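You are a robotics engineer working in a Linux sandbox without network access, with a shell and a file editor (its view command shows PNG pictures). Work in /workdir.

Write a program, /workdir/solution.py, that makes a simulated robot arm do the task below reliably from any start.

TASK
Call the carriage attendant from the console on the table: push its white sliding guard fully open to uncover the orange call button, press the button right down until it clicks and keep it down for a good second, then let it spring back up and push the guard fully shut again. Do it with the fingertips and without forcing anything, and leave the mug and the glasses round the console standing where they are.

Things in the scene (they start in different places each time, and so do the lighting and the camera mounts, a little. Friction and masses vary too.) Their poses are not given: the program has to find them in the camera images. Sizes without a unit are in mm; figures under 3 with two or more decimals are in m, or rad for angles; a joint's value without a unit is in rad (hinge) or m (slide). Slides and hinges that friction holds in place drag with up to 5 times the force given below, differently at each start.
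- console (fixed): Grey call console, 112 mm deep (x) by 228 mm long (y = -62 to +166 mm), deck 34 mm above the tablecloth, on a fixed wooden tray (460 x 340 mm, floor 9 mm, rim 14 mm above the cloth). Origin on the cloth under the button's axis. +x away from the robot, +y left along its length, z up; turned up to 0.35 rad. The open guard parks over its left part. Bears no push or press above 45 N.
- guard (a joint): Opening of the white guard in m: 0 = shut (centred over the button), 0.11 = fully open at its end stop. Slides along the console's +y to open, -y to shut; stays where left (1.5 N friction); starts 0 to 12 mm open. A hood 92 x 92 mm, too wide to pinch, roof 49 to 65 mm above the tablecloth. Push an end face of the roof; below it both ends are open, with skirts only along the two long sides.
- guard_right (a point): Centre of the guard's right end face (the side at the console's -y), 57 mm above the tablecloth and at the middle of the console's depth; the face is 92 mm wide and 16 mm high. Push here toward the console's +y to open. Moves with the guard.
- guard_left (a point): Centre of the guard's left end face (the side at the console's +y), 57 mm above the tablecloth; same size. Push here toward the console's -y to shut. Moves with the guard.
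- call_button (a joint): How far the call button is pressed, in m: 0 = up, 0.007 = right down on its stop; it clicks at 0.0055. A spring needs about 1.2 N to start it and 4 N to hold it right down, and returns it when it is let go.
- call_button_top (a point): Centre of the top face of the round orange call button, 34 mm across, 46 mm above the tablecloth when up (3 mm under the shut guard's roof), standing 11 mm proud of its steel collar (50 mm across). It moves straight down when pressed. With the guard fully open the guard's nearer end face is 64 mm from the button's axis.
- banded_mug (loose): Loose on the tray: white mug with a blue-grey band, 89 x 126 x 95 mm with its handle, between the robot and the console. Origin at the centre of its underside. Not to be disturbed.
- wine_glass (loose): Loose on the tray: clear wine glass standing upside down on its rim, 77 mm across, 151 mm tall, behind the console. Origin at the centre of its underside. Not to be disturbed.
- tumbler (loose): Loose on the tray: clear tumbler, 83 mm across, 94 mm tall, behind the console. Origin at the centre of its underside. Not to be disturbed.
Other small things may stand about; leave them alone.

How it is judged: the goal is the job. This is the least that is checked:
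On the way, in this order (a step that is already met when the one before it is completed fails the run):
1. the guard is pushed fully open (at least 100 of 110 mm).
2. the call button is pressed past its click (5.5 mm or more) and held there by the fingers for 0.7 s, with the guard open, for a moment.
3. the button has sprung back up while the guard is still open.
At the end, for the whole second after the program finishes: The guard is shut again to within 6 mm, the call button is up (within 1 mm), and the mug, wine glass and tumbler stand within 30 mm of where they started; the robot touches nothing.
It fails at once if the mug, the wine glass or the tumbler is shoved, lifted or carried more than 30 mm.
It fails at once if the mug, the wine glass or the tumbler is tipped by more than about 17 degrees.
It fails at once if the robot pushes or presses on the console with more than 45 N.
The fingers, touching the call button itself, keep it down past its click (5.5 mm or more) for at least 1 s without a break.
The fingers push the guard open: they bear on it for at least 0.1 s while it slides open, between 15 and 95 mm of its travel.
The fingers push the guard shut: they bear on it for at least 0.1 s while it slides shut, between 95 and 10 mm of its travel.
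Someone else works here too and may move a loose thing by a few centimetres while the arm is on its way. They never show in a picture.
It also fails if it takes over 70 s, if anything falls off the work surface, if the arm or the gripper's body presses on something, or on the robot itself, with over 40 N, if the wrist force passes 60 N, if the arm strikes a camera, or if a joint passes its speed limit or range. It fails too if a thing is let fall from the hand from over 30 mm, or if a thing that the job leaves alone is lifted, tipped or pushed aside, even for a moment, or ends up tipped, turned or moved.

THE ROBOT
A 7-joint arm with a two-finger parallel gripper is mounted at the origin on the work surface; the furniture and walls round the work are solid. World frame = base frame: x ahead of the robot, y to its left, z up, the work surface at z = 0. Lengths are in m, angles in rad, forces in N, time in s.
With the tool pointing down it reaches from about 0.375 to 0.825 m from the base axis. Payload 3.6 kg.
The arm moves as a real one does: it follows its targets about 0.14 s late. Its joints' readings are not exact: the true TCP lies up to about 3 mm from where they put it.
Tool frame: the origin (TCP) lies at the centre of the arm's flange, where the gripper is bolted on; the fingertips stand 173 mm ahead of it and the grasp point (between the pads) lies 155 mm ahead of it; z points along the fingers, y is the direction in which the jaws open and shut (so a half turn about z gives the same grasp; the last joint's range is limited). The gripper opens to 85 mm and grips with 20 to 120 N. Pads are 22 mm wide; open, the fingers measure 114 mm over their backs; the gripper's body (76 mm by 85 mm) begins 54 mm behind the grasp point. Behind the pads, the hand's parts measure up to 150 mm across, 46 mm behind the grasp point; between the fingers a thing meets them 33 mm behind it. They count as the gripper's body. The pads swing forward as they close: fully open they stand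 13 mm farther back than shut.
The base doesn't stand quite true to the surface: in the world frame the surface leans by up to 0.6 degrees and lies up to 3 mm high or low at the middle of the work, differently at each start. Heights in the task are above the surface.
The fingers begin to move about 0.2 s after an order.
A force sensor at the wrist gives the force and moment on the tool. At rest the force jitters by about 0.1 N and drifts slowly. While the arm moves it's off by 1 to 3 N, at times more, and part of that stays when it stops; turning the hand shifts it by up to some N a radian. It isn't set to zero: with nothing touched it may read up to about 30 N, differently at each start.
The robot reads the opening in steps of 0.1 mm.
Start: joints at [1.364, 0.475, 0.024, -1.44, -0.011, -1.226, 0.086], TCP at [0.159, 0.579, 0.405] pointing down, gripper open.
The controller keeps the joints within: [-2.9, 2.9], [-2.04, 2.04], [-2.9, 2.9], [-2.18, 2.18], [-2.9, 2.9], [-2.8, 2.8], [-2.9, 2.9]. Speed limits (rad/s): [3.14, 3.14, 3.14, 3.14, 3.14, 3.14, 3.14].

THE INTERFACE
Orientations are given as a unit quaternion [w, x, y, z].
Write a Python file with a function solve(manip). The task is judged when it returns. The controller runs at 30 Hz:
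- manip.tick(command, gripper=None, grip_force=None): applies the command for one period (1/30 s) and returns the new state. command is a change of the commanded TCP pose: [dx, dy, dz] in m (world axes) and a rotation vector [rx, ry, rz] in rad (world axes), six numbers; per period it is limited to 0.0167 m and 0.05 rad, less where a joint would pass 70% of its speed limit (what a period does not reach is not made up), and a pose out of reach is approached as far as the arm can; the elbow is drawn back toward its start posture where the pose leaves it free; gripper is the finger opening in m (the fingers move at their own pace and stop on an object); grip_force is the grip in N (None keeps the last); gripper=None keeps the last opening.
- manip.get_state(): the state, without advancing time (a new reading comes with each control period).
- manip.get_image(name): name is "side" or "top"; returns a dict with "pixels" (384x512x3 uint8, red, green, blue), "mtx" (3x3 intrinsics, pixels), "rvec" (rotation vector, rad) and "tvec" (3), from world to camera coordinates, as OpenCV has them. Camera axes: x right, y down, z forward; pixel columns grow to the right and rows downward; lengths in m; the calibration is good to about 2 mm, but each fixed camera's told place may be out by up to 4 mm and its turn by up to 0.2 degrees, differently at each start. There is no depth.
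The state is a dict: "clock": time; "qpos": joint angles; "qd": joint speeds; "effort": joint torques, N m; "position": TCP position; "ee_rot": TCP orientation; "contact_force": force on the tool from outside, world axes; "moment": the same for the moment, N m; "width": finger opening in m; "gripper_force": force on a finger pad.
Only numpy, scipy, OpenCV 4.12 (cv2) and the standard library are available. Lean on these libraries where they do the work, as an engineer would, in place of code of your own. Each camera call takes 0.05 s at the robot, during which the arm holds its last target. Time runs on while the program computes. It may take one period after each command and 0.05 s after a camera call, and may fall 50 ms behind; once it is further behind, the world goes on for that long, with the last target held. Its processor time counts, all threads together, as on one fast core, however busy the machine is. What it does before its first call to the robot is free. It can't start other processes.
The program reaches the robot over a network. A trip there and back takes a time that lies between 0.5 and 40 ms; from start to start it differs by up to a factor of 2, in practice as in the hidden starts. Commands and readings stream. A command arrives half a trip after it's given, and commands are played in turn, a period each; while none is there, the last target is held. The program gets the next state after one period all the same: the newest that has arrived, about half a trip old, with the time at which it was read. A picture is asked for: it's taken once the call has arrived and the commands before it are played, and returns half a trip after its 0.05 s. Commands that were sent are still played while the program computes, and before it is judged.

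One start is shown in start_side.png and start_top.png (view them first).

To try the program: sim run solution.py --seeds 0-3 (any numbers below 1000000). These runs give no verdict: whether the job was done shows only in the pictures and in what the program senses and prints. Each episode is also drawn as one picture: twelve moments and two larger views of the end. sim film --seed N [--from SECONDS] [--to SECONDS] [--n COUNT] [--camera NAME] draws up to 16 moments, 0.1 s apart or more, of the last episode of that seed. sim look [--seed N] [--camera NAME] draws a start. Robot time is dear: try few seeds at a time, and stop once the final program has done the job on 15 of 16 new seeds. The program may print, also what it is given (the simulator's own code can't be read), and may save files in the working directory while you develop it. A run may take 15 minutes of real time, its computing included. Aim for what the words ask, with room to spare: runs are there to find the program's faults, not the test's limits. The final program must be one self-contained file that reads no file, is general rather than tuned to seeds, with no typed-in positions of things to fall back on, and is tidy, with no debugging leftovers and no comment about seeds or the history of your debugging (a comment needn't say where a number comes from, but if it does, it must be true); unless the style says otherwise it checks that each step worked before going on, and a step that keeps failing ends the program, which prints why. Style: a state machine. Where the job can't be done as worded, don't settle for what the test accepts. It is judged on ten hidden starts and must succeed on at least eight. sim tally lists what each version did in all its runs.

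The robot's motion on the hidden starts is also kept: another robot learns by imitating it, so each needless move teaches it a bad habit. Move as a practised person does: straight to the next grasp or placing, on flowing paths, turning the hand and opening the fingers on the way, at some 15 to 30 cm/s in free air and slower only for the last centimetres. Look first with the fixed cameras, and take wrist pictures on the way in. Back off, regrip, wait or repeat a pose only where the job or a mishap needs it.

View /workdir/start_side.png

View /workdir/start_top.png

```bash
cd /workdir; ls -la; sim --help; sim run --help; sim look --help; sim film --help; nproc; python3 -V
```

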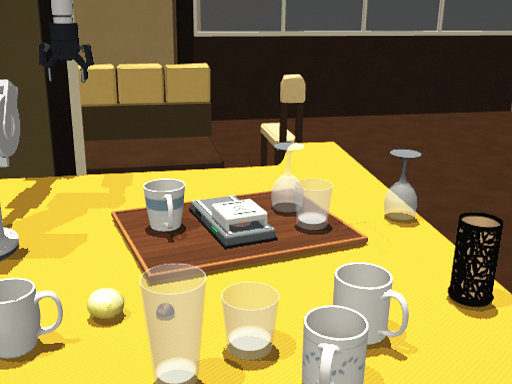

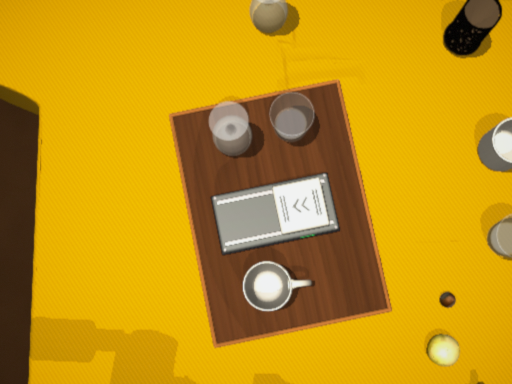

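```text
total 492
drwxr-xr-x  3 agent agent   4096 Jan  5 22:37 .
drwxr-xr-x 23 root  root    4096 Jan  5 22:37 ..
drwxr-xr-x  2 agent agent   4096 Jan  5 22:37 pics
-rw-r--r--  1 agent agent 267261 Jan  1  1970 start_side.png
-rw-r--r--  1 agent agent 220231 Jan  1  1970 start_top.png
usage: sim [-h] {run,look,film,tally} ...

positional arguments:
  {run,look,film,tally}

options:
  -h, --help            show this help message and exit
usage: sim run [-h] [--seeds SEEDS] [--film] program

positional arguments:
  program

options:
  -h, --help     show this help message and exit
  --seeds SEEDS
  --film
usage: sim look [-h] [--seed SEED] [--camera CAMERA]

options:
  -h, --help       show this help message and exit
  --seed SEED
  --camera CAMERA
usage: sim film [-h] [--seed SEED] [--from START] [--to STOP] [--n N]
                [--camera CAMERA]

options:
  -h, --help       show this help message and exit
  --seed SEED
  --from START
  --to STOP
  --n N
  --camera CAMERA
4
Python 3.13.15
```

```bash
cd /workdir; mkdir -p data; cat > grab.py <<'E'
import numpy as np, pickle, time, os
def solve(manip):
    s=manip.get_state()
    d={n:manip.get_image(n) for n in ("top","side")}
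    d['state']=s
    tag="%08x"%(int(d['top']['pixels'].astype(np.int64).sum()))
    pickle.dump(d,open(f"/workdir/data/{tag}.pkl","wb"))
    print(tag,s)
    for n in ("top","side"): print(n,{k:v for k,v in d[n].items() if k!='pixels'})
E
time sim run grab.py --seeds 0-7; ls data pics
```

```text
seed 0: ran (1.44 s)
  peaks (forces smoothed over 0.04 s; joint_speed as a share of its limit): {'wrist_N': 0.19, 'joint_speed': 0.0}
  printed:
    04811caa {'clock': 0.0, 'qpos': array([ 1.36237385,  0.47922123,  0.02651473, -1.44377334, -0.00822223,
           -1.22409774,  0.08424631]), 'qd': array([-0.00123869, -0.00172301, -0.00113983,  0.00032018,  0.0003793 ,
            0.00180002,  0.00041672]), 'effort': array([-2.43053256e-01, -3.69892907e+01, -2.31973832e+00,  1.36171065e+01,
           -1.19487759e+00,  1.06175126e-02,  2.15875099e-02]), 'position': array([0.15781157, 0.57885589, 0.40083315]), 'ee_rot': array([ 1.20777265e-04,  7.94590062e-01,  6.07136268e-01, -3.48860864e-03]), 'contact_force': array([  6.08706841,  11.7998448 , -19.77115032]), 'moment': array([ 0.30312995, -0.37471531, -0.13146574]), 'gripper_force': 0.0, 'width': 0.085455}
    top {'mtx': array([[705.81733132,   0.        , 253.71772925],
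           [  0.        , 705.81733132, 195.04793554],
           [  0.        ,   0.        ,   1.        ]]), 'rvec': array([ 2.15104236, -2.14283738,  0.14708703]), 'tvec': array([0.0433617 , 0.58409126, 1.2997236 ])}
    side {'mtx': array([[600.95718651,   0.        , 253.649099  ],
           [  0.        , 600.95718651, 187.20460089],
           [  0.        ,   0.        ,   1.        ]]), 'rvec': array([ 1.88342944, -0.22253348,  0.12854597]), 'tvec': array([-0.54473458,  0.12362771,  1.20081689])}
seed 1: ran (1.46 s)
  peaks (forces smoothed over 0.04 s; joint_speed as a share of its limit): {'wrist_N': 0.21, 'joint_speed': 0.0}
  printed:
    045895b3 {'clock': 0.0, 'qpos': array([ 1.3673755 ,  0.47555984,  0.02638009, -1.44042427, -0.00819341,
           -1.22444784,  0.08623729]), 'qd': array([ 0.00665625, -0.0003686 ,  0.0012346 ,  0.00169805,  0.00072524,
            0.00088899,  0.00053146]), 'effort': array([-5.49390944e-01, -4.82155679e+01, -2.45289372e+00,  1.90378554e+01,
           -1.20430726e+00,  9.22357059e-02,  2.12081498e-02]), 'position': array([0.15502683, 0.57992177, 0.40427777]), 'ee_rot': array([-0.00205916,  0.79372481,  0.60827273, -0.00098214]), 'contact_force': array([  1.78495773, -11.17748174,  -5.09632517]), 'moment': array([-0.12710582,  0.03107154, -0.12258491]), 'gripper_force': 0.0, 'width': 0.085455}
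    top {'mtx': array([[705.81733132,   0.        , 253.71772925],
           [  0.        , 705.81733132, 195.04793554],
           [  0.        ,   0.        ,   1.        ]]), 'rvec': array([ 2.14904472, -2.18998412,  0.12494589]), 'tvec': array([0.03637945, 0.55304558, 1.31282319])}
    side {'mtx': array([[600.95718651,   0.        , 253.649099  ],
           [  0.        , 600.95718651, 187.20460089],
           [  0.        ,   0.        ,   1.        ]]), 'rvec': array([ 1.92574479, -0.20938405,  0.11875685]), 'tvec': array([-0.54918149,  0.10171321,  1.21073341])}
seed 2: ran (1.45 s)
  peaks (forces smoothed over 0.04 s; joint_speed as a share of its limit): {'wrist_N': 0.14, 'joint_speed': 0.0}
  printed:
    046d960e {'clock': 0.0, 'qpos': array([ 1.3618466 ,  0.47923548,  0.02651593, -1.44374701, -0.01135397,
           -1.22399495,  0.08452209]), 'qd': array([ 0.00087434, -0.00047857,  0.00039244, -0.00058358,  0.00038567,
           -0.00038628,  0.0001685 ]), 'effort': array([ 2.02560519e-02, -3.70536272e+01, -2.33642450e+00,  1.35552950e+01,
           -1.76496943e+00,  6.65143426e-02, -3.74955045e-03]), 'position': array([0.15854665, 0.57877955, 0.40099712]), 'ee_rot': array([ 0.00117091,  0.7945101 ,  0.60724484, -0.00245758]), 'contact_force': array([ -0.45421587,  -4.31822908, -16.9479976 ]), 'moment': array([ 0.12915648,  0.2413732 , -0.06575259]), 'gripper_force': 0.0, 'width': 0.085455}
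    top {'mtx': array([[705.81733132,   0.        , 253.71772925],
           [  0.        , 705.81733132, 195.04793554],
           [  0.        ,   0.        ,   1.        ]]), 'rvec': array([ 2.11287166, -2.17677994,  0.13540933]), 'tvec': array([0.0497401 , 0.56582112, 1.32334887])}
    side {'mtx': array([[600.95718651,   0.        , 253.649099  ],
           [  0.        , 600.95718651, 187.20460089],
           [  0.        ,   0.        ,   1.        ]]), 'rvec': array([ 1.88170394, -0.20843826,  0.12578502]), 'tvec': array([-0.55564081,  0.13567667,  1.20688271])}
seed 3: ran (1.44 s)
  peaks (forces smoothed over 0.04 s; joint_speed as a share of its limit): {'wrist_N': 0.23, 'joint_speed': 0.0}
  printed:
    043f3077 {'clock': 0.0, 'qpos': array([ 1.35989595,  0.47922138,  0.02642051, -1.44377001, -0.00818809,
           -1.22407209,  0.08425041]), 'qd': array([ 3.20964499e-04, -5.59544306e-04,  9.58378461e-05,  7.35732599e-04,
            1.31295029e-04, -6.04530405e-04, -8.10813686e-05]), 'effort': array([ 3.63225617e-01, -3.69356245e+01, -2.35970351e+00,  1.35867187e+01,
           -1.19060062e+00,  1.78482049e-02,  2.61492475e-02]), 'position': array([0.15928227, 0.5784501 , 0.40083709]), 'ee_rot': array([ 1.11254037e-04,  7.95371889e-01,  6.06111766e-01, -3.47469292e-03]), 'contact_force': array([ 5.54780717, -0.05866992,  0.44707061]), 'moment': array([ 0.00108753, -0.07480004, -0.04350888]), 'gripper_force': 0.0, 'width': 0.085455}
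    top {'mtx': array([[705.81733132,   0.        , 253.71772925],
           [  0.        , 705.81733132, 195.04793554],
           [  0.        ,   0.        ,   1.        ]]), 'rvec': array([ 2.13502779, -2.16294625,  0.13525476]), 'tvec': array([0.04172538, 0.56404927, 1.31745968])}
    side {'mtx': array([[600.95718651,   0.        , 253.649099  ],
           [  0.        , 600.95718651, 187.20460089],
           [  0.        ,   0.        ,   1.        ]]), 'rvec': array([ 1.90678502, -0.17499624,  0.17515796]), 'tvec': array([-0.55657621,  0.07924908,  1.20482076])}
seed 4: ran (1.45 s)
  peaks (forces smoothed over 0.04 s; joint_speed as a share of its limit): {'wrist_N': 0.2, 'joint_speed': 0.0}
  printed:
    046c772f {'clock': 0.0, 'qpos': array([ 1.3673982 ,  0.47920851,  0.0263839 , -1.44377974, -0.00823127,
           -1.22458342,  0.08596415]), 'qd': array([ 3.41980517e-03, -1.37558627e-03, -1.14875681e-03,  1.55511663e-03,
           -2.91423844e-04,  4.48268428e-04,  8.66879896e-05]), 'effort': array([-2.40790260e-01, -3.66902898e+01, -2.45785736e+00,  1.36806686e+01,
           -1.20105625e+00,  1.00207882e-01, -9.41497061e-03]), 'position': array([0.15494605, 0.5795452 , 0.40084562]), 'ee_rot': array([ 3.19937014e-04,  7.93618830e-01,  6.08404292e-01, -3.64254092e-03]), 'contact_force': array([-13.76600439,  -1.11828219,  -4.18302352]), 'moment': array([ 0.01730994,  0.43071437, -0.14892604]), 'gripper_force': 0.0, 'width': 0.085455}
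    top {'mtx': array([[705.81733132,   0.        , 253.71772925],
           [  0.        , 705.81733132, 195.04793554],
           [  0.        ,   0.        ,   1.        ]]), 'rvec': array([ 2.12106746, -2.18767403,  0.15691313]), 'tvec': array([0.04126729, 0.58905923, 1.29663328])}
    side {'mtx': array([[600.95718651,   0.        , 253.649099  ],
           [  0.        , 600.95718651, 187.20460089],
           [  0.        ,   0.        ,   1.        ]]), 'rvec': array([ 1.90835683, -0.19290858,  0.1591144 ]), 'tvec': array([-0.56414388,  0.11438062,  1.19890013])}
seed 5: ran (1.44 s)
  peaks (forces smoothed over 0.04 s; joint_speed as a share of its limit): {'wrist_N': 0.15, 'joint_speed': 0.0}
  printed:
    044f02bc {'clock': 0.0, 'qpos': array([ 1.3625072 ,  0.47923395,  0.0265131 , -1.44376441, -0.01135091,
           -1.2240703 ,  0.0846489 ]), 'qd': array([-0.00035074, -0.00188718,  0.00033909,  0.00022539,  0.00013743,
           -0.00111751, -0.00058036]), 'effort': array([-3.95552292e-02, -3.71265956e+01, -2.34242469e+00,  1.35330863e+01,
           -1.78157782e+00, -1.40885317e-02,  3.11911347e-02]), 'position': array([0.15816213, 0.57886805, 0.40099162]), 'ee_rot': array([ 0.00120195,  0.79434891,  0.60745548, -0.00249144]), 'contact_force': array([  2.74199614, -13.89418793,  -2.70162273]), 'moment': array([-0.81442036, -0.27070406,  0.57456975]), 'gripper_force': 0.0, 'width': 0.085455}
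    top {'mtx': array([[705.81733132,   0.        , 253.71772925],
           [  0.        , 705.81733132, 195.04793554],
           [  0.        ,   0.        ,   1.        ]]), 'rvec': array([ 2.12169644, -2.16224714,  0.15184216]), 'tvec': array([0.04074132, 0.57358227, 1.31898895])}
    side {'mtx': array([[600.95718651,   0.        , 253.649099  ],
           [  0.        , 600.95718651, 187.20460089],
           [  0.        ,   0.        ,   1.        ]]), 'rvec': array([ 1.88607386, -0.19333281,  0.10833477]), 'tvec': array([-0.54148628,  0.11821191,  1.21701169])}
seed 6: ran (1.47 s)
  peaks (forces smoothed over 0.04 s; joint_speed as a share of its limit): {'wrist_N': 0.22, 'joint_speed': 0.0}
  printed:
    03fd21e5 {'clock': 0.0, 'qpos': array([ 1.36723796,  0.47554872,  0.02638191, -1.44380713, -0.00821492,
           -1.22541266,  0.08600647]), 'qd': array([ 2.24957261e-03, -9.23102837e-04,  5.02342390e-04, -1.96540879e-04,
            1.72432310e-04,  6.44372641e-06,  1.01211301e-04]), 'effort': array([-2.74929041e-01, -4.82886693e+01, -2.46624069e+00,  1.36784425e+01,
           -1.23385093e+00,  1.24007355e-01,  4.85860701e-03]), 'position': array([0.15490109, 0.57884329, 0.40302579]), 'ee_rot': array([-5.94307991e-04,  7.93682182e-01,  6.08326872e-01, -2.58010813e-03]), 'contact_force': array([-6.20099844, 15.67074948,  1.75274799]), 'moment': array([0.41531073, 0.14735914, 0.1522651 ]), 'gripper_force': 0.0, 'width': 0.085455}
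    top {'mtx': array([[705.81733132,   0.        , 253.71772925],
           [  0.        , 705.81733132, 195.04793554],
           [  0.        ,   0.        ,   1.        ]]), 'rvec': array([ 2.17804625, -2.12928122,  0.12881714]), 'tvec': array([0.01134985, 0.5639946 , 1.33302487])}
    side {'mtx': array([[600.95718651,   0.        , 253.649099  ],
           [  0.        , 600.95718651, 187.20460089],
           [  0.        ,   0.        ,   1.        ]]), 'rvec': array([ 1.90620548, -0.19941267,  0.13683524]), 'tvec': array([-0.54843739,  0.11354   ,  1.218986  ])}
seed 7: ran (1.46 s)
  peaks (forces smoothed over 0.04 s; joint_speed as a share of its limit): {'wrist_N': 0.05, 'joint_speed': 0.0}
  printed:
    040e979e {'clock': 0.0, 'qpos': array([ 1.35995606,  0.47926635,  0.02652141, -1.44043748, -0.00817538,
           -1.22407528,  0.08427998]), 'qd': array([ 0.00012066,  0.00026553,  0.00073358,  0.00018873,  0.00034828,
            0.00030357, -0.00047333]), 'effort': array([ 1.76098608e-01, -3.71718548e+01, -2.31705489e+00,  1.89093326e+01,
           -1.21391333e+00, -2.58072299e-02,  2.32980081e-02]), 'position': array([0.15939138, 0.57939428, 0.40204261]), 'ee_rot': array([-0.00100879,  0.79534922,  0.60614639, -0.00227304]), 'contact_force': array([  3.28714617, -11.01177865,   1.23130388]), 'moment': array([-0.24061551, -0.06633801,  0.02866123]), 'gripper_force': 0.0, 'width': 0.085455}
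    top {'mtx': array([[705.81733132,   0.        , 253.71772925],
           [  0.        , 705.81733132, 195.04793554],
           [  0.        ,   0.        ,   1.        ]]), 'rvec': array([ 2.14780721, -2.18150238,  0.15656107]), 'tvec': array([0.01856848, 0.56134068, 1.3001888 ])}
    side {'mtx': array([[600.95718651,   0.        , 253.649099  ],
           [  0.        , 600.95718651, 187.20460089],
           [  0.        ,   0.        ,   1.        ]]), 'rvec': array([ 1.87461786, -0.17110897,  0.15886496]), 'tvec': array([-0.54856406,  0.09618305,  1.21768313])}
8 run
data:
03fd21e5.pkl
040e979e.pkl
043f3077.pkl
044f02bc.pkl
045895b3.pkl
046c772f.pkl
046d960e.pkl
04811caa.pkl

pics:

real	0m7.610s
user	0m0.013s
sys	0m0.008s
```

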